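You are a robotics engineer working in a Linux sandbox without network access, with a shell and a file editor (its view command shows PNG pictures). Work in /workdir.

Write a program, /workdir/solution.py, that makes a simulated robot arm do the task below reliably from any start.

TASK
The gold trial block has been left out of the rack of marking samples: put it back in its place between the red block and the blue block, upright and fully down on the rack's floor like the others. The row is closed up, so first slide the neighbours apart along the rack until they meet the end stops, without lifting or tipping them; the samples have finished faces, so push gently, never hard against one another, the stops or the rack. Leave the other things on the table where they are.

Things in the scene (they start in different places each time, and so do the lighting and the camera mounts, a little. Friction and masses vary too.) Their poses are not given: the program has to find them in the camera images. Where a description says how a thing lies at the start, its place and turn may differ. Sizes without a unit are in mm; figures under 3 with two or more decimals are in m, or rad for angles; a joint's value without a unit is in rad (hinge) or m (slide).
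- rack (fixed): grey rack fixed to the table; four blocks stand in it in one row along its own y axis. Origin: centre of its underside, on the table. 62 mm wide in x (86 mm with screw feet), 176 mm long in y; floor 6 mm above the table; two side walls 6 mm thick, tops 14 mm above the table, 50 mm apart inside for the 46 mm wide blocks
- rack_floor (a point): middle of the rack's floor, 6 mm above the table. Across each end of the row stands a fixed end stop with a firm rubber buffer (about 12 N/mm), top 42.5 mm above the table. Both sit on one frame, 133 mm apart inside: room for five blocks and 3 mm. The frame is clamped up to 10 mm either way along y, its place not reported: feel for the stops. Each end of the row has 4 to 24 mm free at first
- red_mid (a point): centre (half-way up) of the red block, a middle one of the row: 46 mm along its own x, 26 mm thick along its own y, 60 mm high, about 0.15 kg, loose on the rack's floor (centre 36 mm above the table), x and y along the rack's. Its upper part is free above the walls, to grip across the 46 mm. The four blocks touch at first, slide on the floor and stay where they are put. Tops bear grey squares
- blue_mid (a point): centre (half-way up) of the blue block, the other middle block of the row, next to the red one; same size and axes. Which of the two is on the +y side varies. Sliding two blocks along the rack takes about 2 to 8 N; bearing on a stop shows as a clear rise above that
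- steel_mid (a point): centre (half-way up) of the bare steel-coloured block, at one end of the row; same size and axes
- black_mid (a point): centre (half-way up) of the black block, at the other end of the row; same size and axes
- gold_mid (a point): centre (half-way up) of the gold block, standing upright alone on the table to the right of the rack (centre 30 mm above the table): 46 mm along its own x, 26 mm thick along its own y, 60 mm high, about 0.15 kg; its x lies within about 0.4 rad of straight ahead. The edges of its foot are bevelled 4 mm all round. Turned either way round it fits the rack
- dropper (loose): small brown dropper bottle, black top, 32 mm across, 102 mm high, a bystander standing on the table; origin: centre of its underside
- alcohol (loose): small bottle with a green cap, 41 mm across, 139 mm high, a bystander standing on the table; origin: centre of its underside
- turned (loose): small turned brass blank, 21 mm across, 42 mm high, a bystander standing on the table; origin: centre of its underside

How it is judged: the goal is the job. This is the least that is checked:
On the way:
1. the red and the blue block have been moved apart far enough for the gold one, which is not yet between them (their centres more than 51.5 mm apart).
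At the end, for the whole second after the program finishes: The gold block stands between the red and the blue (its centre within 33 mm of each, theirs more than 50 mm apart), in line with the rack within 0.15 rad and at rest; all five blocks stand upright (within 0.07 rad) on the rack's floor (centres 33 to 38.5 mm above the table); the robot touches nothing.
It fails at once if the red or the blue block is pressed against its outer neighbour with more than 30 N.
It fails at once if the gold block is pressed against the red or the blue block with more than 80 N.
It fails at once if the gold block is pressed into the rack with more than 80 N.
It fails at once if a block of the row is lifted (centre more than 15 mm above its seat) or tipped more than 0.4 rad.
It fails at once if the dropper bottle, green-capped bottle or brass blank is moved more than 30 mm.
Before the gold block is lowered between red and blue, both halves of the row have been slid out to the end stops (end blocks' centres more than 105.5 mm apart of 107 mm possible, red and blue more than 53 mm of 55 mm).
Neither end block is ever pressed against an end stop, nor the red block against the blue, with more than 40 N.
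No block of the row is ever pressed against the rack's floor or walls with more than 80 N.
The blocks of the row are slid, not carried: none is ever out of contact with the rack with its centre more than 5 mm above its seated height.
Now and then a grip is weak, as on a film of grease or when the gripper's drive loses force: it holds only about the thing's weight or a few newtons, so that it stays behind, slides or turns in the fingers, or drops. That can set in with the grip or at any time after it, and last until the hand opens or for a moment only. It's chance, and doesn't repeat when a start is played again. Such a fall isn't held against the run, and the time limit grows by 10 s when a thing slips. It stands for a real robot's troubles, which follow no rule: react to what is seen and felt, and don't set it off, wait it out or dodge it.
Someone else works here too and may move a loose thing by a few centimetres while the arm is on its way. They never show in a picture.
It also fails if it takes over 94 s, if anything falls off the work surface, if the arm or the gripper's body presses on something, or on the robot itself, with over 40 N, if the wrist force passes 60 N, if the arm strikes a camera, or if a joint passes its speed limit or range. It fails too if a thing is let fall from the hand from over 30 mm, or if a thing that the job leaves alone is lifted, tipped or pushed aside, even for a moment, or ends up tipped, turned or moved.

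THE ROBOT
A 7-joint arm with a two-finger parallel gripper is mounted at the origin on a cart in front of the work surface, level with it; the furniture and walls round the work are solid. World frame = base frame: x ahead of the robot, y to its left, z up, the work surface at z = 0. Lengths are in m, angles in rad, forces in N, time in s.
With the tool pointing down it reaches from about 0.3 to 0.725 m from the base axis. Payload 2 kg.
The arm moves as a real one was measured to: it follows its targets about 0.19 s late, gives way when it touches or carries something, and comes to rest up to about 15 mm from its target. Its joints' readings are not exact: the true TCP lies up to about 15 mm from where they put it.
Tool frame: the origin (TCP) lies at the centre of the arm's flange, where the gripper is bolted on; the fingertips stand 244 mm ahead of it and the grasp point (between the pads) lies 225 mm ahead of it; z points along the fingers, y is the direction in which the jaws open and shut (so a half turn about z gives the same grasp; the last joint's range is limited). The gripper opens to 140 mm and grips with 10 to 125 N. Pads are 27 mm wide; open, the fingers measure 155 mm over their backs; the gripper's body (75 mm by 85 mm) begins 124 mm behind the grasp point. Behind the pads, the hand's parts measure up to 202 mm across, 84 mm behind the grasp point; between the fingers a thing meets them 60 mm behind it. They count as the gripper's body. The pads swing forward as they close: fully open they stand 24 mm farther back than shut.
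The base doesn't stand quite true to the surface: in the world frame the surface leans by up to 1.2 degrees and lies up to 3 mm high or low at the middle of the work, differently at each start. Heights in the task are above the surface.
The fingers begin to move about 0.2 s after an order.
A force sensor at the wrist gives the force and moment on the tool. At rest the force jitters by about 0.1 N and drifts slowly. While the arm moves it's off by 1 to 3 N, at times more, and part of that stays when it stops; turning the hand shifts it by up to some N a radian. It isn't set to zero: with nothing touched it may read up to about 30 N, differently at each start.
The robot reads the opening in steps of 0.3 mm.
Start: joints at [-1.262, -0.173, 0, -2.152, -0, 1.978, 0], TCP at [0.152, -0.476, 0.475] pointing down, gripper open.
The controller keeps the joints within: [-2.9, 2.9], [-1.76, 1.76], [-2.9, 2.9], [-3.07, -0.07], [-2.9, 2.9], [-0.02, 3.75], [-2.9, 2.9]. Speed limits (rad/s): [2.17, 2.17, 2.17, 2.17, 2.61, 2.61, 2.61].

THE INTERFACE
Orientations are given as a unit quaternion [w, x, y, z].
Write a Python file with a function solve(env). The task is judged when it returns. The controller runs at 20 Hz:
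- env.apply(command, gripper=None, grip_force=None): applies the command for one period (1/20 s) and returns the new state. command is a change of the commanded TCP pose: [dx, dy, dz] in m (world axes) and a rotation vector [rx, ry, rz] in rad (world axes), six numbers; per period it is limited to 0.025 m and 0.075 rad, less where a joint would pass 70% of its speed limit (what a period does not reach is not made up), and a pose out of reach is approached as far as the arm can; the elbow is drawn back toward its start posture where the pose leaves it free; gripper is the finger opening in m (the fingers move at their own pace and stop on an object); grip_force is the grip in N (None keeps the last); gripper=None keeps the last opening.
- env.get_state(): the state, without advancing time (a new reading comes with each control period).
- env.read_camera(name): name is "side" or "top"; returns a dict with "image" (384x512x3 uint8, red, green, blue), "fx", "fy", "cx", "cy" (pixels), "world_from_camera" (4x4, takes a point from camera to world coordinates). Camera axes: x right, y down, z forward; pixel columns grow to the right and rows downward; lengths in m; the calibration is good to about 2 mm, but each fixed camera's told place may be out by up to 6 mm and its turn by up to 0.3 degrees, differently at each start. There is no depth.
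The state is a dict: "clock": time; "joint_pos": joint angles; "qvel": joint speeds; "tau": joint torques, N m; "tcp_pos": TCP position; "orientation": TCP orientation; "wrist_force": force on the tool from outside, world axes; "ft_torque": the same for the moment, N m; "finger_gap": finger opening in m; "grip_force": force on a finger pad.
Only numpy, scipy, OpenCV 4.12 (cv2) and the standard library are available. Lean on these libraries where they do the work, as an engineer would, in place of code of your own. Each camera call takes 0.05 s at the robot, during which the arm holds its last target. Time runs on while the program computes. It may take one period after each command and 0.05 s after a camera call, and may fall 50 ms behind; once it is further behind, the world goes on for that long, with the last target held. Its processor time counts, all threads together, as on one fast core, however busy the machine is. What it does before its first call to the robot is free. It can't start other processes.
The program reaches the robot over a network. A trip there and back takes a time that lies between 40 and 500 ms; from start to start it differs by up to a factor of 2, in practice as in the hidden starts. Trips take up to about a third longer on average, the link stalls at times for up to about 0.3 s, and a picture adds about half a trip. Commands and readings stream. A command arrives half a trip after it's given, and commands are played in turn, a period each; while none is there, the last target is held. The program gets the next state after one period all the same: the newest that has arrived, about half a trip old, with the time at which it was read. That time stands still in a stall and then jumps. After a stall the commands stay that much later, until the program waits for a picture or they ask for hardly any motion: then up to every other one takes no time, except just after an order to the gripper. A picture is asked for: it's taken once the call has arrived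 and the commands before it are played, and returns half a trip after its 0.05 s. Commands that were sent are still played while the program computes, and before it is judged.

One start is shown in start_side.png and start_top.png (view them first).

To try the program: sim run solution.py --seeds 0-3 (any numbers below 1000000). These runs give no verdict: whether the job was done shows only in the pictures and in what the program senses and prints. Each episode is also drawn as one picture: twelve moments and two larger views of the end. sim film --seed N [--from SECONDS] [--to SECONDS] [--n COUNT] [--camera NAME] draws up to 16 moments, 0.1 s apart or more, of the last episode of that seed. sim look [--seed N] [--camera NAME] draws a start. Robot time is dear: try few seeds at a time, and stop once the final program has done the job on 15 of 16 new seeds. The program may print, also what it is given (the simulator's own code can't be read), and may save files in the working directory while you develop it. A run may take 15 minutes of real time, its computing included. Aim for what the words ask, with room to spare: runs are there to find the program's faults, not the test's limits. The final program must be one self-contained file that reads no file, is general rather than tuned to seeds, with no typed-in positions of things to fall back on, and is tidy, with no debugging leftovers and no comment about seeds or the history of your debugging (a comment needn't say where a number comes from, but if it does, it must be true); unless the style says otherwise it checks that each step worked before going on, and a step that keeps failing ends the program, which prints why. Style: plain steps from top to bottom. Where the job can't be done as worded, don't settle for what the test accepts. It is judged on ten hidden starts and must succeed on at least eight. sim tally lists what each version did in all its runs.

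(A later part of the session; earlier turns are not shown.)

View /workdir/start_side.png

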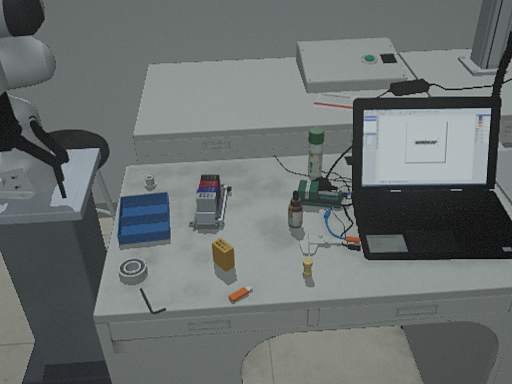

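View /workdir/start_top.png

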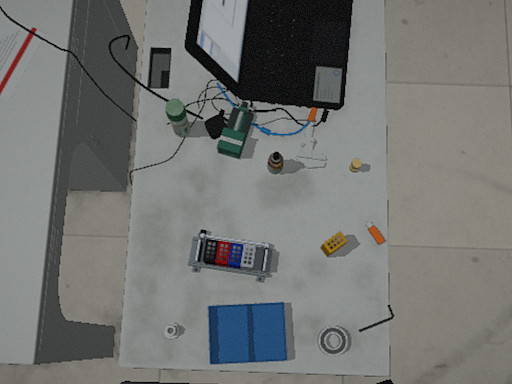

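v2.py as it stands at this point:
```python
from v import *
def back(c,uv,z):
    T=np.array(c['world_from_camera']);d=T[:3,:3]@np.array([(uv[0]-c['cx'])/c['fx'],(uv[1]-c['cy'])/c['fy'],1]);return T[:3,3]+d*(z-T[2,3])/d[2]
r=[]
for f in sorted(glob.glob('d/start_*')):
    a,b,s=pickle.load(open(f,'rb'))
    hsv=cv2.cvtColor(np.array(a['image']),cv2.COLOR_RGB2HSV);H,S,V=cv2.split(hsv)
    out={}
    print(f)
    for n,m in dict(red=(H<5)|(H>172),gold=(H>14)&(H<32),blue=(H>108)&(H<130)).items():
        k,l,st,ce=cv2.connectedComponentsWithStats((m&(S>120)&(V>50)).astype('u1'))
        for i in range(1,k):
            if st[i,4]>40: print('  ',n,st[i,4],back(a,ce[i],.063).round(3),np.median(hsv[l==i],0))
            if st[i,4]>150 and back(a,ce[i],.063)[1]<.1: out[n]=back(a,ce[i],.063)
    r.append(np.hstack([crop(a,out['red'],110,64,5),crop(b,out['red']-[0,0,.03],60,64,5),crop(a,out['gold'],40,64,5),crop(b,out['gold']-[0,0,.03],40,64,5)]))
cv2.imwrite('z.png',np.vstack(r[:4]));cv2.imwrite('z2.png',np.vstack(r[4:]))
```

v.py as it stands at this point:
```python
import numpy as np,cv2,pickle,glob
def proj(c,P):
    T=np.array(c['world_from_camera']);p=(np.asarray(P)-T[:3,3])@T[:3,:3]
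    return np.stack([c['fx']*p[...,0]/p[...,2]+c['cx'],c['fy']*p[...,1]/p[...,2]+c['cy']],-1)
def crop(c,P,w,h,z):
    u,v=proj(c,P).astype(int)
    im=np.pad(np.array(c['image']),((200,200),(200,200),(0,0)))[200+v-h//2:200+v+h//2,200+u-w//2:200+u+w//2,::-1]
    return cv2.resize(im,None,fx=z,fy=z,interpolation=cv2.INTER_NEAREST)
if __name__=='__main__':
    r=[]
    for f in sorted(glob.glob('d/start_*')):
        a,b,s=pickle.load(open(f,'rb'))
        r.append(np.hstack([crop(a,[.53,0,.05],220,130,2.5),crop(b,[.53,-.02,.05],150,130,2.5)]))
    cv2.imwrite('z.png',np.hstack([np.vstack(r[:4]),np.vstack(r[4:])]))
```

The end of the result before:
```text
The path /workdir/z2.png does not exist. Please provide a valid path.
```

```bash
cd /workdir; sed -i 's/>150 and/>110 and/' v2.py; python3 v2.py | tail -10
```

View /workdir/z.png

View /workdir/z2.png

```text
d/start_343657.pkl
   red 209 [ 0.583 -0.099  0.063] [177. 213. 127.]
   gold 42 [ 0.528 -0.481  0.063] [ 15.  210.5 152. ]
   gold 209 [ 0.465 -0.326  0.063] [ 25. 186. 146.]
   blue 194 [ 0.583 -0.126  0.063] [113.  211.5 121. ]
d/start_347937.pkl
   red 84 [0.938 0.3   0.063] [  1.  199.5 112. ]
   red 195 [ 0.599 -0.118  0.063] [  1. 220. 109.]
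   gold 279 [ 0.565 -0.319  0.063] [ 21. 201. 131.]
   blue 205 [ 0.593 -0.091  0.063] [113. 207.  99.]
```

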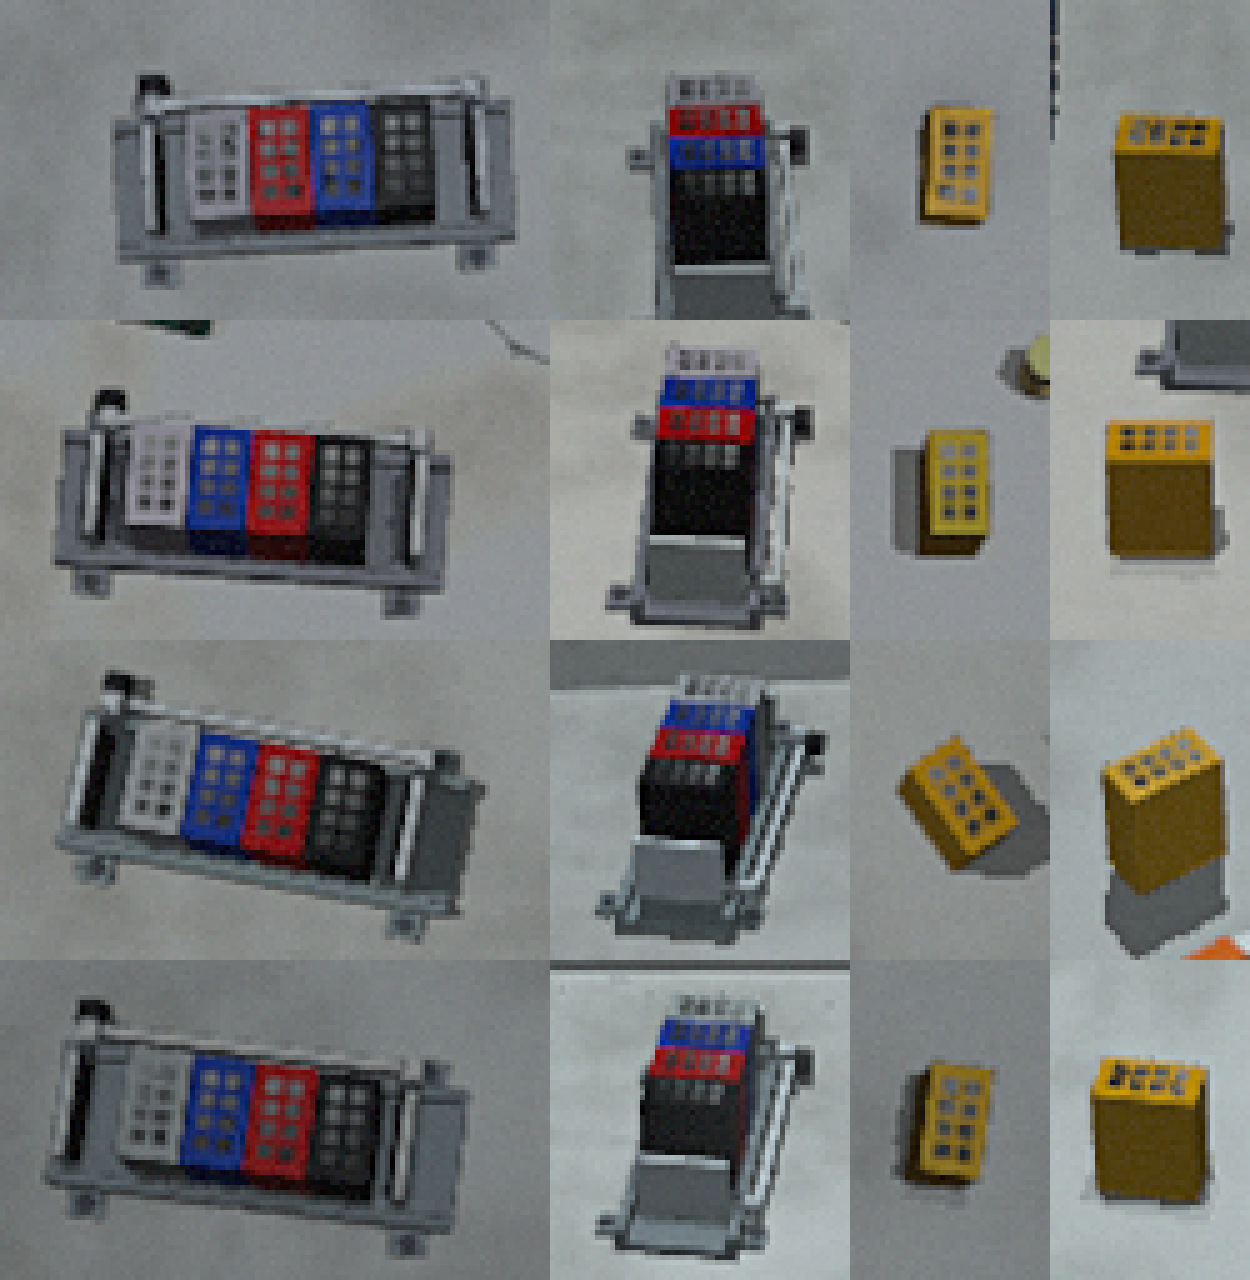

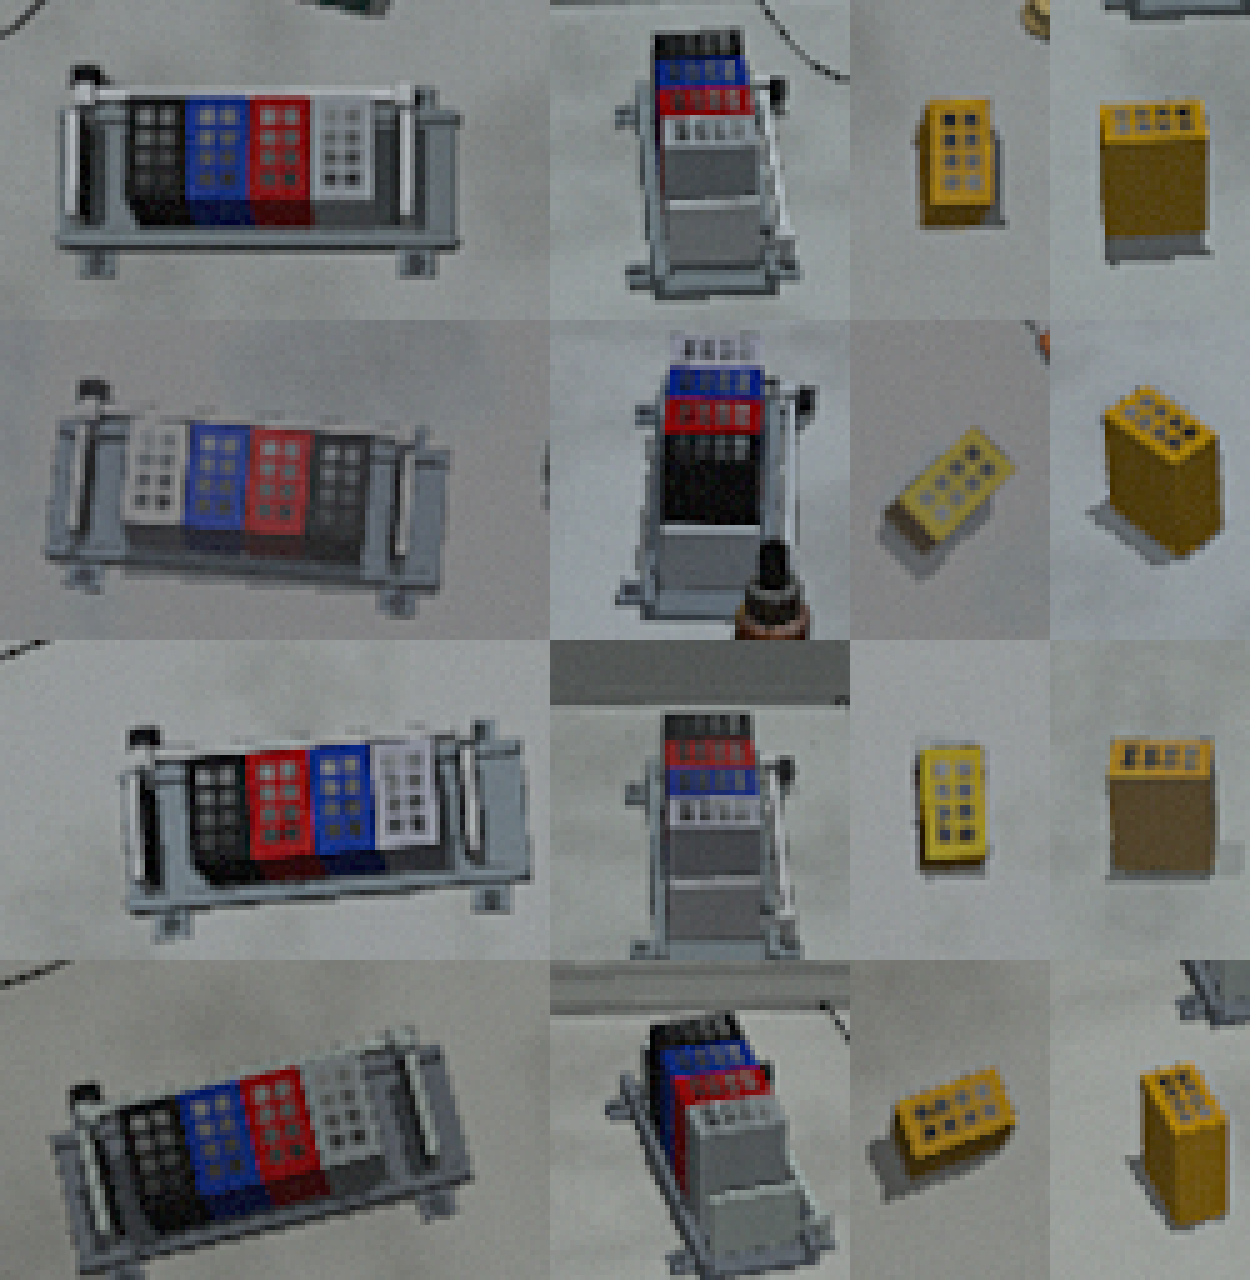

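```bash
cd /workdir; cat > p1.py <<'E'
import numpy as np, pickle
from scipy.spatial.transform import Rotation as Rot
def solve(env):
    s=env.get_state(); L=[];pics=[]
    R=lambda s:Rot.from_quat(s['orientation'],scalar_first=True)
    c=dict(p=np.array(s['tcp_pos']),R=R(s),s=s,tag='')
    def step(dp=(0,0,0),dr=(0,0,0),**k):
        c['s']=env.apply(list(dp)+list(dr),**k); c['p']=c['p']+dp; c['R']=Rot.from_rotvec(dr)*c['R']
        L.append((c['tag'],c['p'].copy(),c['R'].as_quat(),c['s']))
    def wait(n,**k):
        for i in range(n): step(**k)
    def pic(): pics.append((c['s'],env.read_camera('top'),env.read_camera('side')))
    def go(p,Rt,n,**k):
        dp=np.array(p)-c['p'];dr=(Rt*c['R'].inv()).as_rotvec()
        u=np.linspace(0,1,n+1);w=np.diff(u*u*(3-2*u))
        for a in w: step(dp*a,dr*a,**k)
    D=Rot.from_euler('z',-np.pi/2)*Rot.from_euler('x',np.pi)
    pic()
    c['tag']='go';go([.5,-.2,.44],D,45,gripper=.07);wait(10);go([.5,-.2,.33],D,20);wait(25);pic()
    for t,d in (('y+',[0,1,0]),('y-',[0,-1,0]),('x+',[1,0,0]),('x-',[-1,0,0])):
        c['tag']=t
        for i in range(50): step(np.array(d)*.0005)
        wait(12);pic()
    c['tag']='close';wait(25,gripper=0,grip_force=30);pic()
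    c['tag']='down';go([.5,-.2,.28],D,20);wait(10);f0=c['s']['wrist_force'][2]
    for i in range(150):
        step([0,0,-.0005])
        if c['s']['wrist_force'][2]-f0>10:break
    wait(15);pic()
    c['tag']='up'
    for i in range(50): step([0,0,.0005])
    wait(25,gripper=.07);pic()
    pickle.dump((L,pics),open('d/p1.pkl','wb'))
E
sim run p1.py --seeds 0
cat > a1.py <<'E'
from v import *
from scipy.spatial.transform import Rotation as Rot
np.set_printoptions(precision=1,suppress=True,linewidth=200,floatmode='fixed',sign=' ')
L,pics=pickle.load(open('d/p1.pkl','rb'))
f0=np.array(L[0][3]['wrist_force'])
for i,(t,p,q,s) in enumerate(L):
    R=Rot.from_quat(s['orientation'],scalar_first=True);C=Rot.from_quat(q)
    tip=s['tcp_pos']+R.apply([0,0,.244]);ct=p+C.apply([0,0,.244])
    if i%5==0: print(t,'%.2f'%s['clock'],ct*1e3,'etip',(tip-ct)*1e3,'etcp',(s['tcp_pos']-p)*1e3,'rot',(R*C.inv()).as_rotvec()*1e3,'F',s['wrist_force']-f0,'%.1f %.1f'%(s['finger_gap']*1e3,s['grip_force']))
r=[]
for s,a,b in [pics[i] for i in (1,6,7,8)]:
    R=Rot.from_quat(s['orientation'],scalar_first=True);tip=s['tcp_pos']+R.apply([0,0,.244])
    r.append(np.vstack([crop(a,tip,180,180,2.5),crop(b,tip+[0,0,.08],90,130,5)]))
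cv2.imwrite('z.png',np.hstack(r))
E
python3 a1.py
```

View /workdir/z.png

```text
seed 0: ran (33.12 s)
  peaks (forces smoothed over 0.04 s; joint_speed as a share of its limit): {'wrist_N': 12.71, 'joint_speed': 0.3}
seed 0 drawn, picture: /workdir/pics/film_9_0.png
1 run
go 0.27 [ 152.7 -476.4  231.8] etip [-0.5 -0.4  0.1] etcp [-0.5 -0.4  0.1] rot [-0.0 -0.0  0.4] F [ 0.0  0.0  0.0] 140.0 0.0
go 0.52 [ 169.1 -463.3  230.1] etip [-16.4 -13.3   1.7] etcp [-16.4 -13.3   1.7] rot [-0.1  0.2 16.1] F [-0.2 -0.2 -0.7] 130.2 0.0
go 0.78 [ 204.4 -435.3  226.5] etip [-38.4 -34.9   3.6] etcp [-37.2 -35.4   3.6] rot [  2.1   4.9  45.5] F [-2.2 -0.1  0.9] 70.5 0.0
go 1.02 [ 252.8 -396.7  221.5] etip [-52.7 -48.4   3.8] etcp [-49.1 -50.6   3.8] rot [  9.5  14.4  65.9] F [ 1.0  0.0 -0.4] 70.2 0.0
go 1.27 [ 308.7 -352.2  215.7] etip [-59.8 -52.1   6.0] etcp [-55.1 -55.4   5.9] rot [ 14.2  18.7  77.5] F [-0.7  0.4  0.0] 70.2 0.0
go 1.52 [ 366.3 -306.4  209.8] etip [-60.1 -50.5   6.8] etcp [-55.2 -52.7   6.7] rot [ 10.0  19.4  80.1] F [-0.6  1.0  0.5] 70.2 0.0
go 1.77 [ 419.9 -263.7  204.3] etip [-59.8 -45.0   8.6] etcp [-55.5 -44.3   8.5] rot [-2.1 17.8 76.8] F [ 0.0  1.8 -0.4] 70.2 0.0
go 2.02 [ 463.8 -228.8  199.7] etip [-57.4 -35.6   6.4] etcp [-53.9 -32.9   6.4] rot [-10.6  14.7  67.8] F [ 0.7  0.2  0.0] 70.2 0.0
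go 2.27 [ 492.2 -206.2  196.8] etip [-41.2 -19.4   5.0] etcp [-40.1 -19.6   5.0] rot [  1.0   4.4  47.7] F [ 0.7  1.2  0.8] 70.2 0.0
go 2.52 [ 500.0 -200.0  196.0] etip [-18.4  -1.1   2.3] etcp [-17.9  -3.7   2.3] rot [ 10.5   2.0  24.6] F [ 0.5 -0.1 -0.4] 70.2 0.0
go 2.77 [ 500.0 -200.0  196.0] etip [-5.6  7.1 -0.3] etcp [-4.8  3.7 -0.4] rot [ 14.3   2.9  14.4] F [ 1.3  0.3 -0.9] 70.2 0.0
go 3.02 [ 500.0 -200.0  195.2] etip [-5.2  4.8  0.4] etcp [-4.7  1.1  0.4] rot [ 15.3   2.1  10.4] F [ 0.9 -0.3  0.2] 70.2 0.0
go 3.27 [ 500.0 -200.0  172.2] etip [-5.2  4.9 23.2] etcp [-4.6  1.1 23.2] rot [ 15.6   2.3  10.6] F [ 1.1  0.1  0.5] 70.2 0.0
go 3.52 [ 500.0 -200.0  132.8] etip [-1.1  3.6 48.6] etcp [-1.4 -0.1 48.6] rot [15.2 -1.1 10.4] F [ 1.4  0.6  0.0] 70.2 0.0
go 3.77 [ 500.0 -200.0   97.4] etip [-0.2  3.0 43.6] etcp [-0.2 -1.1 43.6] rot [ 16.9   0.1   9.8] F [ 1.0 -0.7  0.4] 70.2 0.0
go 4.02 [ 500.0 -200.0   86.0] etip [-1.3  3.7 16.3] etcp [-0.2 -1.2 16.3] rot [ 19.8   4.5   9.5] F [ 0.2  1.2 -0.1] 70.2 0.0
go 4.28 [ 500.0 -200.0   86.0] etip [-1.9  4.3  0.1] etcp [ 0.4 -1.2  0.0] rot [ 22.8   9.1   9.6] F [ 1.3 -0.2 -0.3] 70.2 0.0
go 4.52 [ 500.0 -200.0   86.0] etip [-1.6  4.0 -0.1] etcp [ 0.6 -1.0 -0.2] rot [ 20.7   9.0  10.1] F [ 0.9 -0.1 -0.5] 70.2 0.0
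go 4.77 [ 500.0 -200.0   86.0] etip [-1.7  3.6 -0.3] etcp [ 0.7 -1.0 -0.3] rot [ 19.0   9.7  10.2] F [ 0.6 -0.3 -0.3] 70.2 0.0
go 5.03 [ 500.0 -200.0   86.0] etip [-1.8  3.2 -0.4] etcp [ 0.7 -1.0 -0.5] rot [ 17.4  10.4  10.1] F [ 0.7 -0.0 -0.5] 70.2 0.0
y+ 5.55 [ 500.0 -199.5   86.0] etip [-2.0  2.2 -0.6] etcp [ 0.8 -1.4 -0.7] rot [ 15.0  11.5  10.4] F [ 0.7 -0.3  0.1] 70.2 0.0
y+ 5.80 [ 500.0 -197.0   86.0] etip [-1.9  0.0 -0.7] etcp [ 0.9 -3.5 -0.7] rot [ 14.6  11.7  11.1] F [ 0.7 -0.2 -0.2] 70.2 0.0
y+ 6.05 [ 500.0 -194.5   86.0] etip [-1.2 -0.6 -0.8] etcp [ 1.8 -3.9 -0.8] rot [ 13.7  12.2  13.5] F [ 0.7 -0.1 -0.1] 70.2 0.0
y+ 6.30 [ 500.0 -192.0   86.0] etip [-0.5 -1.0 -0.8] etcp [ 2.7 -4.2 -0.9] rot [ 12.8  12.8  14.2] F [ 0.6 -0.3 -0.3] 70.2 0.0
y+ 6.56 [ 500.0 -189.5   86.0] etip [ 0.3 -1.6 -0.9] etcp [ 3.5 -4.5 -0.9] rot [ 12.0  13.3  14.6] F [ 0.3 -0.6 -0.3] 70.2 0.0
y+ 6.80 [ 500.0 -187.0   86.0] etip [ 0.9 -2.1 -1.0] etcp [ 4.3 -4.9 -1.0] rot [ 11.3  13.8  15.0] F [ 0.5  0.1 -0.1] 70.2 0.0
y+ 7.05 [ 500.0 -184.5   86.0] etip [ 1.1 -2.4 -1.5] etcp [ 4.8 -5.0 -1.5] rot [ 11.0  15.2  15.3] F [ 0.6 -0.3  0.1] 70.2 0.0
y+ 7.31 [ 500.0 -182.0   86.0] etip [ 1.3 -2.6 -2.1] etcp [ 5.3 -5.1 -2.1] rot [ 10.7  16.5  15.6] F [ 1.0  0.1 -0.3] 70.2 0.0
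y+ 7.55 [ 500.0 -179.5   86.0] etip [ 1.5 -2.9 -2.6] etcp [ 5.8 -5.4 -2.6] rot [ 10.3  17.2  15.9] F [ 1.2  0.1 -0.2] 70.2 0.0
y+ 7.81 [ 500.0 -177.0   86.0] etip [ 1.7 -3.1 -2.9] etcp [ 6.0 -5.4 -2.9] rot [  9.7  17.8  16.1] F [ 1.3  0.3 -0.5] 70.2 0.0
y+ 8.05 [ 500.0 -175.0   86.0] etip [ 1.6 -2.8 -2.8] etcp [ 6.0 -5.0 -2.8] rot [  9.0  18.1  16.3] F [ 1.0  0.4 -0.5] 70.2 0.0
y+ 8.30 [ 500.0 -175.0   86.0] etip [ 1.5 -1.0 -2.7] etcp [ 6.0 -3.0 -2.8] rot [  8.3  18.3  16.6] F [ 1.0  0.0 -0.0] 70.2 0.0
y+ 8.56 [ 500.0 -175.0   86.0] etip [ 1.3 -1.2 -2.7] etcp [ 5.8 -3.1 -2.7] rot [  7.6  18.4  16.2] F [ 1.0 -0.0  0.2] 70.2 0.0
y- 9.04 [ 500.0 -177.0   86.0] etip [ 1.3  0.5 -2.7] etcp [ 5.8 -1.1 -2.8] rot [  7.0  18.6  16.0] F [ 0.7 -0.1  0.2] 70.2 0.0
y- 9.30 [ 500.0 -179.5   86.0] etip [ 0.7  1.1 -2.7] etcp [ 5.2 -0.4 -2.7] rot [  6.4  18.5  12.5] F [ 0.7 -0.3  0.1] 70.2 0.0
y- 9.55 [ 500.0 -182.0   86.0] etip [ 0.0  1.3 -2.7] etcp [ 4.5 -0.1 -2.7] rot [  5.7  18.3   8.2] F [ 1.0 -0.1 -0.3] 70.2 0.0
y- 9.80 [ 500.0 -184.5   86.0] etip [-0.5  2.1 -2.7] etcp [ 4.0  0.8 -2.7] rot [  5.3  18.2   5.2] F [ 0.8 -0.2 -0.2] 70.2 0.0
y- 10.05 [ 500.0 -187.0   86.0] etip [-1.1  2.6 -2.7] etcp [ 3.3  1.4 -2.7] rot [  4.7  18.0   1.4] F [ 0.5  0.0 -0.2] 70.2 0.0
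y- 10.29 [ 500.0 -189.5   86.0] etip [-1.7  3.0 -2.6] etcp [ 2.6  1.9 -2.7] rot [ 4.2 17.8 -2.5] F [ 0.9 -0.5  0.0] 70.2 0.0
y- 10.54 [ 500.0 -192.0   86.0] etip [-2.4  3.4 -2.6] etcp [ 1.9  2.4 -2.6] rot [ 3.7 17.5 -6.4] F [ 1.2 -0.1  0.1] 70.2 0.0
y- 10.79 [ 500.0 -194.5   86.0] etip [-3.0  3.8 -2.6] etcp [ 1.2  2.9 -2.6] rot [ 3.2 17.3 -8.8] F [ 0.3 -0.4  0.1] 70.2 0.0
y- 11.05 [ 500.0 -197.0   86.0] etip [-3.7  4.0 -2.6] etcp [ 0.4  3.3 -2.6] rot [ 2.8 17.0 -8.9] F [ 1.3  0.1 -0.2] 70.2 0.0
y- 11.29 [ 500.0 -199.5   86.0] etip [-4.4  4.4 -2.5] etcp [-0.3  3.9 -2.6] rot [ 2.3 16.8 -8.6] F [ 0.2 -0.3 -0.5] 70.2 0.0
y- 11.55 [ 500.0 -200.0   86.0] etip [-4.9  2.8 -2.3] etcp [-0.9  2.3 -2.4] rot [ 1.8 16.4 -8.4] F [ 0.7  0.2 -0.3] 70.2 0.0
y- 11.79 [ 500.0 -200.0   86.0] etip [-4.9  1.8 -2.1] etcp [-1.1  1.5 -2.1] rot [ 1.5 15.9 -8.3] F [ 1.0  0.0 -0.6] 70.2 0.0
x+ 12.29 [ 501.0 -200.0   86.0] etip [-5.9  1.8 -2.1] etcp [-2.1  1.5 -2.1] rot [ 1.5 15.9 -8.3] F [ 0.7  0.0 -0.2] 70.2 0.0
x+ 12.54 [ 503.5 -200.0   86.0] etip [-7.8  1.6 -1.5] etcp [-4.2  1.3 -1.6] rot [ 1.0 14.7 -8.2] F [ 1.0  0.3 -0.2] 70.2 0.0
x+ 12.79 [ 506.0 -200.0   86.0] etip [-8.3  1.4 -0.1] etcp [-5.5  1.4 -0.1] rot [-0.3 11.4 -7.3] F [ 0.9  0.5 -0.2] 70.2 0.0
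x+ 13.05 [ 508.5 -200.0   86.0] etip [-8.5  1.5  1.2] etcp [-6.5  1.8  1.2] rot [-1.5  8.4 -5.5] F [ 1.1 -0.4  0.0] 70.2 0.0
x+ 13.29 [ 511.0 -200.0   86.0] etip [-8.5  1.4  1.2] etcp [-6.8  1.8  1.2] rot [-1.9  7.0 -4.1] F [ 0.7 -0.3 -0.4] 70.2 0.0
x+ 13.55 [ 513.5 -200.0   86.0] etip [-8.1  1.1  1.0] etcp [-6.7  1.7  1.0] rot [-2.3  5.7 -2.6] F [ 0.3  0.4 -0.1] 70.2 0.0
x+ 13.79 [ 516.0 -200.0   86.0] etip [-7.8  0.9  0.9] etcp [-6.7  1.6  0.9] rot [-2.7  4.2 -1.1] F [ 0.5 -0.5 -0.0] 70.2 0.0
x+ 14.05 [ 518.5 -200.0   86.0] etip [-7.3  0.7  0.8] etcp [-6.7  1.5  0.8] rot [-3.2  2.7  0.4] F [ 0.3  0.5 -0.1] 70.2 0.0
x+ 14.29 [ 521.0 -200.0   86.0] etip [-7.1  0.5  0.8] etcp [-6.8  1.4  0.8] rot [-3.6  1.2  1.8] F [ 0.6  0.4  0.0] 70.2 0.0
x+ 14.54 [ 523.5 -200.0   86.0] etip [-6.7  0.3  0.7] etcp [-6.8  1.3  0.7] rot [-4.1 -0.3  3.3] F [ 0.7 -0.3 -0.0] 70.2 0.0
x+ 14.79 [ 525.0 -200.0   86.0] etip [-5.3  0.1  0.6] etcp [-5.8  1.2  0.6] rot [-4.5 -1.9  4.7] F [ 0.7 -0.1 -0.1] 70.2 0.0
x+ 15.05 [ 525.0 -200.0   86.0] etip [-3.3 -0.0  0.3] etcp [-4.0  1.1  0.3] rot [-4.7 -2.7  5.7] F [ 0.8 -0.3  0.1] 70.2 0.0
x+ 15.29 [ 525.0 -200.0   86.0] etip [-3.2 -0.1  0.2] etcp [-3.8  1.1  0.2] rot [-4.7 -2.6  5.7] F [ 0.5  0.1 -0.1] 70.2 0.0
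x- 15.78 [ 522.5 -200.0   86.0] etip [-0.7 -0.1  0.2] etcp [-1.3  1.1  0.2] rot [-4.7 -2.7  5.7] F [ 0.9 -0.1 -0.1] 70.2 0.0
x- 16.03 [ 520.0 -200.0   86.0] etip [ 1.6 -0.7  0.2] etcp [ 1.0  0.5  0.2] rot [-4.9 -2.6  4.6] F [ 0.8 -0.1  0.0] 70.2 0.0
x- 16.29 [ 517.5 -200.0   86.0] etip [ 3.8 -1.5  0.2] etcp [ 3.2 -0.2  0.2] rot [-5.1 -2.5  3.2] F [ 0.6 -0.1 -0.0] 70.2 0.0
x- 16.53 [ 515.0 -200.0   86.0] etip [ 6.0 -2.2  0.2] etcp [ 5.4 -0.9  0.2] rot [-5.2 -2.3  2.0] F [ 0.5  0.1  0.1] 70.2 0.0
x- 16.78 [ 512.5 -200.0   86.0] etip [ 7.5 -2.3 -0.5] etcp [ 7.3 -1.2 -0.5] rot [-4.8 -0.8  1.1] F [ 0.6  0.1 -0.2] 70.2 0.0
x- 17.03 [ 510.0 -200.0   86.0] etip [ 8.0 -2.4 -2.0] etcp [ 8.6 -1.4 -2.0] rot [-3.7  2.4 -0.1] F [ 0.7 -0.3  0.5] 70.2 0.0
x- 17.28 [ 507.5 -200.0   86.0] etip [ 8.5 -2.4 -3.4] etcp [ 9.9 -1.7 -3.4] rot [-2.7  5.6 -1.4] F [ 0.8  0.0 -0.1] 70.2 0.0
x- 17.54 [ 505.0 -200.0   86.0] etip [ 8.6 -2.3 -4.0] etcp [10.5 -1.8 -4.0] rot [-2.1  7.9 -2.7] F [ 0.8 -0.3 -0.6] 70.2 0.0
x- 17.78 [ 502.5 -200.0   86.0] etip [ 8.4 -2.0 -3.7] etcp [10.6 -1.6 -3.7] rot [-1.8  9.2 -3.9] F [ 0.4 -0.1 -0.2] 70.2 0.0
x- 18.03 [ 500.0 -200.0   86.0] etip [ 8.0 -1.7 -3.5] etcp [10.6 -1.3 -3.6] rot [-1.5 10.7 -5.1] F [ 0.9 -0.1  0.1] 70.2 0.0
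x- 18.29 [ 500.0 -200.0   86.0] etip [ 5.1 -1.3 -3.5] etcp [ 8.1 -1.1 -3.5] rot [-1.1 12.3 -6.4] F [ 1.2 -0.2 -0.2] 70.2 0.0
x- 18.54 [ 500.0 -200.0   86.0] etip [ 4.0 -1.1 -3.2] etcp [ 7.1 -0.8 -3.2] rot [-1.0 12.6 -6.7] F [ 0.9 -0.3  0.1] 70.2 0.0
close 19.06 [ 500.0 -200.0   86.0] etip [ 3.9 -1.1 -3.2] etcp [ 7.0 -0.8 -3.2] rot [-1.0 12.6 -6.7] F [ 0.8 -0.4  0.1] 70.2 0.0
close 19.31 [ 500.0 -200.0   86.0] etip [ 3.9 -1.1 -3.2] etcp [ 7.0 -0.8 -3.2] rot [-1.0 12.7 -6.7] F [ 1.0 -0.4 -0.1] 35.1 0.0
close 19.56 [ 500.0 -200.0   86.0] etip [ 3.9 -1.1 -3.2] etcp [ 7.0 -0.8 -3.2] rot [-1.0 12.7 -6.7] F [ 1.1 -0.4  0.1] 0.0 0.0
close 19.81 [ 500.0 -200.0   86.0] etip [ 3.9 -1.0 -3.2] etcp [ 7.0 -0.8 -3.2] rot [-1.0 12.7 -6.7] F [ 1.2 -0.2 -0.2] 0.0 0.0
close 20.06 [ 500.0 -200.0   86.0] etip [ 3.9 -1.1 -3.2] etcp [ 7.0 -0.8 -3.2] rot [-1.0 12.7 -6.7] F [ 1.2 -0.5  0.0] 0.0 0.0
down 20.57 [ 500.0 -200.0   83.0] etip [ 3.9 -1.0 -0.2] etcp [ 7.0 -0.8 -0.2] rot [-1.0 12.7 -6.7] F [ 0.9 -0.3 -0.1] 0.0 0.0
down 20.81 [ 500.0 -200.0   68.4] etip [ 1.9 -0.3 12.5] etcp [ 5.8 -0.3 12.5] rot [ 0.2 15.7 -6.7] F [ 0.3 -0.3  0.2] 0.0 0.0
down 21.07 [ 500.0 -200.0   50.1] etip [-0.9  1.0 20.4] etcp [  2.1   1.2  20.4] rot [-0.9 12.3 -6.5] F [ 1.1 -0.6  0.4] 0.0 0.0
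down 21.31 [ 500.0 -200.0   37.4] etip [-1.9  1.6 15.3] etcp [  1.1   1.6  15.3] rot [-0.3 12.4 -6.2] F [ 0.0  0.3 -0.9] 0.0 0.0
down 21.56 [ 500.0 -200.0   36.0] etip [-2.1  1.8  3.4] etcp [ 1.6  1.5  3.4] rot [ 1.1 15.0 -6.1] F [ 0.5  0.3 -1.0] 0.0 0.0
down 21.81 [ 500.0 -200.0   36.0] etip [-2.0  1.8  1.4] etcp [ 1.8  1.4  1.3] rot [ 1.4 15.6 -6.1] F [ 0.9  0.1 -0.4] 0.0 0.0
down 22.07 [ 500.0 -200.0   34.5] etip [-2.0  1.8  2.9] etcp [ 1.8  1.4  2.9] rot [ 1.4 15.4 -6.1] F [ 1.2  0.1 -0.1] 0.0 0.0
down 22.15 [ 500.0 -200.0   32.0] etip [-1.9  1.7  5.4] etcp [ 1.8  1.4  5.4] rot [ 1.3 15.3 -6.1] F [ 0.8  0.3 -0.5] 0.0 0.0
down 22.56 [ 500.0 -200.0   29.5] etip [-1.5  1.6  6.9] etcp [ 2.0  1.3  6.9] rot [ 1.1 14.6 -6.1] F [ 1.0 -0.0 -0.1] 0.0 0.0
down 22.81 [ 500.0 -200.0   27.0] etip [-1.4  1.6  7.4] etcp [ 2.1  1.3  7.4] rot [ 1.0 14.2 -6.0] F [ 0.7  0.2 -0.3] 0.0 0.0
down 23.07 [ 500.0 -200.0   24.5] etip [-1.4  1.6  7.1] etcp [ 2.1  1.3  7.1] rot [ 1.1 14.4 -6.0] F [ 0.3 -0.3  0.5] 0.0 0.0
down 23.31 [ 500.0 -200.0   22.0] etip [-1.4  1.6  7.2] etcp [ 2.1  1.3  7.2] rot [ 1.2 14.4 -6.0] F [ 0.5  0.3 -0.1] 0.0 0.0
down 23.57 [ 500.0 -200.0   19.5] etip [-1.4  1.7  7.1] etcp [ 2.1  1.3  7.1] rot [ 1.3 14.3 -6.0] F [ 1.3 -0.0 -0.1] 0.0 0.0
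down 23.81 [ 500.0 -200.0   17.0] etip [-1.3  1.7  7.2] etcp [ 2.2  1.3  7.2] rot [ 1.4 14.3 -5.9] F [ 1.0 -0.1 -0.1] 0.0 0.0
down 24.06 [ 500.0 -200.0   14.5] etip [-1.3  1.7  7.2] etcp [ 2.2  1.3  7.2] rot [ 1.4 14.3 -5.9] F [ 0.7 -0.0 -0.8] 0.0 0.0
down 24.32 [ 500.0 -200.0   12.0] etip [-1.3  1.7  7.1] etcp [ 2.2  1.3  7.1] rot [ 1.5 14.2 -5.9] F [ 0.9 -0.3  0.0] 0.0 0.0
down 24.56 [ 500.0 -200.0    9.5] etip [-1.3  1.7  7.5] etcp [ 2.2  1.3  7.5] rot [ 1.6 14.3 -5.9] F [ 0.7  0.1  0.3] 0.0 0.0
down 24.82 [ 500.0 -200.0    7.0] etip [-1.2  1.8  7.6] etcp [ 2.2  1.3  7.6] rot [ 1.6 14.1 -5.8] F [ 0.2  0.1 -0.2] 0.0 0.0
down 25.06 [ 500.0 -200.0    4.5] etip [-1.2  1.8  7.6] etcp [ 2.2  1.4  7.6] rot [ 1.7 14.2 -5.8] F [ 0.9 -0.2 -0.1] 0.0 0.0
down 25.31 [ 500.0 -200.0    2.0] etip [-1.2  1.8  7.6] etcp [ 2.2  1.4  7.6] rot [ 1.8 14.1 -5.8] F [ 0.7 -0.1  0.2] 0.0 0.0
down 25.56 [ 500.0 -200.0   -0.5] etip [-1.2  1.8  7.6] etcp [ 2.3  1.4  7.6] rot [ 1.9 14.1 -5.8] F [ 0.7  0.1 -0.2] 0.0 0.0
down 25.81 [ 500.0 -200.0   -3.0] etip [-1.1  1.8  8.6] etcp [ 2.3  1.4  8.5] rot [ 1.8 13.8 -5.8] F [-0.4  0.8  5.2] -0.0 2.6
down 26.06 [ 500.0 -200.0   -5.5] etip [-1.1  1.8 11.0] etcp [  2.3   1.4  11.0] rot [ 1.8 13.9 -5.8] F [-0.7  0.7  5.2] -0.0 2.2
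down 26.32 [ 500.0 -200.0   -8.0] etip [-1.1  1.8 13.5] etcp [  2.2   1.4  13.5] rot [ 1.8 13.8 -5.8] F [-0.7  0.8  5.9] -0.0 2.8
down 26.57 [ 500.0 -200.0  -10.5] etip [-1.1  1.8 16.0] etcp [  2.2   1.4  15.9] rot [ 1.7 13.6 -5.8] F [-1.3  1.2  8.0] -0.0 3.8
down 26.82 [ 500.0 -200.0  -13.0] etip [-1.1  1.8 18.4] etcp [  2.2   1.4  18.4] rot [ 1.7 13.5 -5.8] F [-1.6  1.5  9.9] -0.0 4.7
down 26.92 [ 500.0 -200.0  -13.0] etip [-1.1  1.8 18.4] etcp [  2.2   1.4  18.4] rot [ 1.7 13.4 -5.8] F [-1.9  1.6 10.6] -0.0 5.1
down 27.32 [ 500.0 -200.0  -13.0] etip [-1.1  1.8 18.3] etcp [  2.1   1.4  18.3] rot [ 1.6 13.3 -5.8] F [-2.5  2.0 12.5] -0.0 6.0
down 27.56 [ 500.0 -200.0  -13.0] etip [-1.1  1.8 18.4] etcp [  2.1   1.4  18.3] rot [ 1.6 13.3 -5.8] F [-2.4  1.8 12.4] -0.0 6.0
up 28.06 [ 500.0 -200.0  -10.5] etip [-1.1  1.8 15.8] etcp [  2.1   1.4  15.8] rot [ 1.6 13.3 -5.8] F [-2.2  2.0 12.6] -0.0 6.0
up 28.31 [ 500.0 -200.0   -8.0] etip [-1.1  1.8 13.3] etcp [  2.1   1.4  13.3] rot [ 1.6 13.3 -5.8] F [-2.5  1.8 12.4] -0.0 6.0
up 28.42 [ 500.0 -200.0   -5.5] etip [-1.1  1.8 10.9] etcp [  2.1   1.4  10.8] rot [ 1.6 13.3 -5.8] F [-2.6  2.1 12.1] -0.0 5.8
up 28.80 [ 500.0 -200.0   -3.0] etip [-1.1  1.8  8.4] etcp [ 2.1  1.4  8.4] rot [ 1.6 13.2 -5.8] F [-2.1  1.8 11.1] -0.0 5.4
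up 29.05 [ 500.0 -200.0   -0.5] etip [-1.1  1.8  5.9] etcp [ 2.1  1.4  5.9] rot [ 1.6 13.2 -5.8] F [-2.3  1.9  9.7] -0.0 4.7
up 29.30 [ 500.0 -200.0    2.0] etip [-1.0  1.8  3.5] etcp [ 2.2  1.4  3.4] rot [ 1.5 13.1 -5.8] F [-1.7  1.6  8.1] -0.0 4.0
up 29.55 [ 500.0 -200.0    4.5] etip [-1.0  1.8  1.0] etcp [ 2.2  1.4  1.0] rot [ 1.5 13.0 -5.8] F [-1.7  1.5  6.8] -0.0 3.3
up 29.80 [ 500.0 -200.0    7.0] etip [-1.0  1.8 -1.5] etcp [ 2.2  1.4 -1.5] rot [ 1.5 13.0 -5.8] F [-1.7  1.3  5.6] -0.0 2.6
up 30.06 [ 500.0 -200.0    9.5] etip [-1.0  1.8 -3.9] etcp [ 2.2  1.4 -3.9] rot [ 1.4 12.9 -5.8] F [-1.4  1.4  4.3] -0.0 1.9
up 30.15 [ 500.0 -200.0   12.0] etip [-1.0  1.8 -6.4] etcp [ 2.2  1.4 -6.4] rot [ 1.4 12.8 -5.8] F [-1.5  1.0  3.7] -0.0 1.7
up 30.55 [ 500.0 -200.0   12.0] etip [-0.9  1.7 -6.3] etcp [ 2.2  1.4 -6.3] rot [ 1.3 12.6 -5.8] F [ 0.8 -0.6  0.3] -0.0 0.0
up 30.80 [ 500.0 -200.0   12.0] etip [-0.3  1.5 -5.2] etcp [ 2.3  1.3 -5.2] rot [ 0.6 10.8 -5.8] F [ 0.7 -0.0  0.2] -0.0 0.0
up 31.05 [ 500.0 -200.0   12.0] etip [ 0.0  1.4 -4.6] etcp [ 2.4  1.3 -4.7] rot [ 0.2  9.8 -5.8] F [ 0.6  0.0  0.3] 57.8 0.0
up 31.30 [ 500.0 -200.0   12.0] etip [ 0.0  1.4 -4.6] etcp [ 2.4  1.3 -4.6] rot [ 0.2  9.8 -5.8] F [ 0.7 -0.1  0.6] 70.2 0.0
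up 31.55 [ 500.0 -200.0   12.0] etip [ 0.0  1.4 -4.6] etcp [ 2.4  1.3 -4.6] rot [ 0.2  9.8 -5.8] F [ 0.9 -0.3  0.5] 70.2 0.0
```

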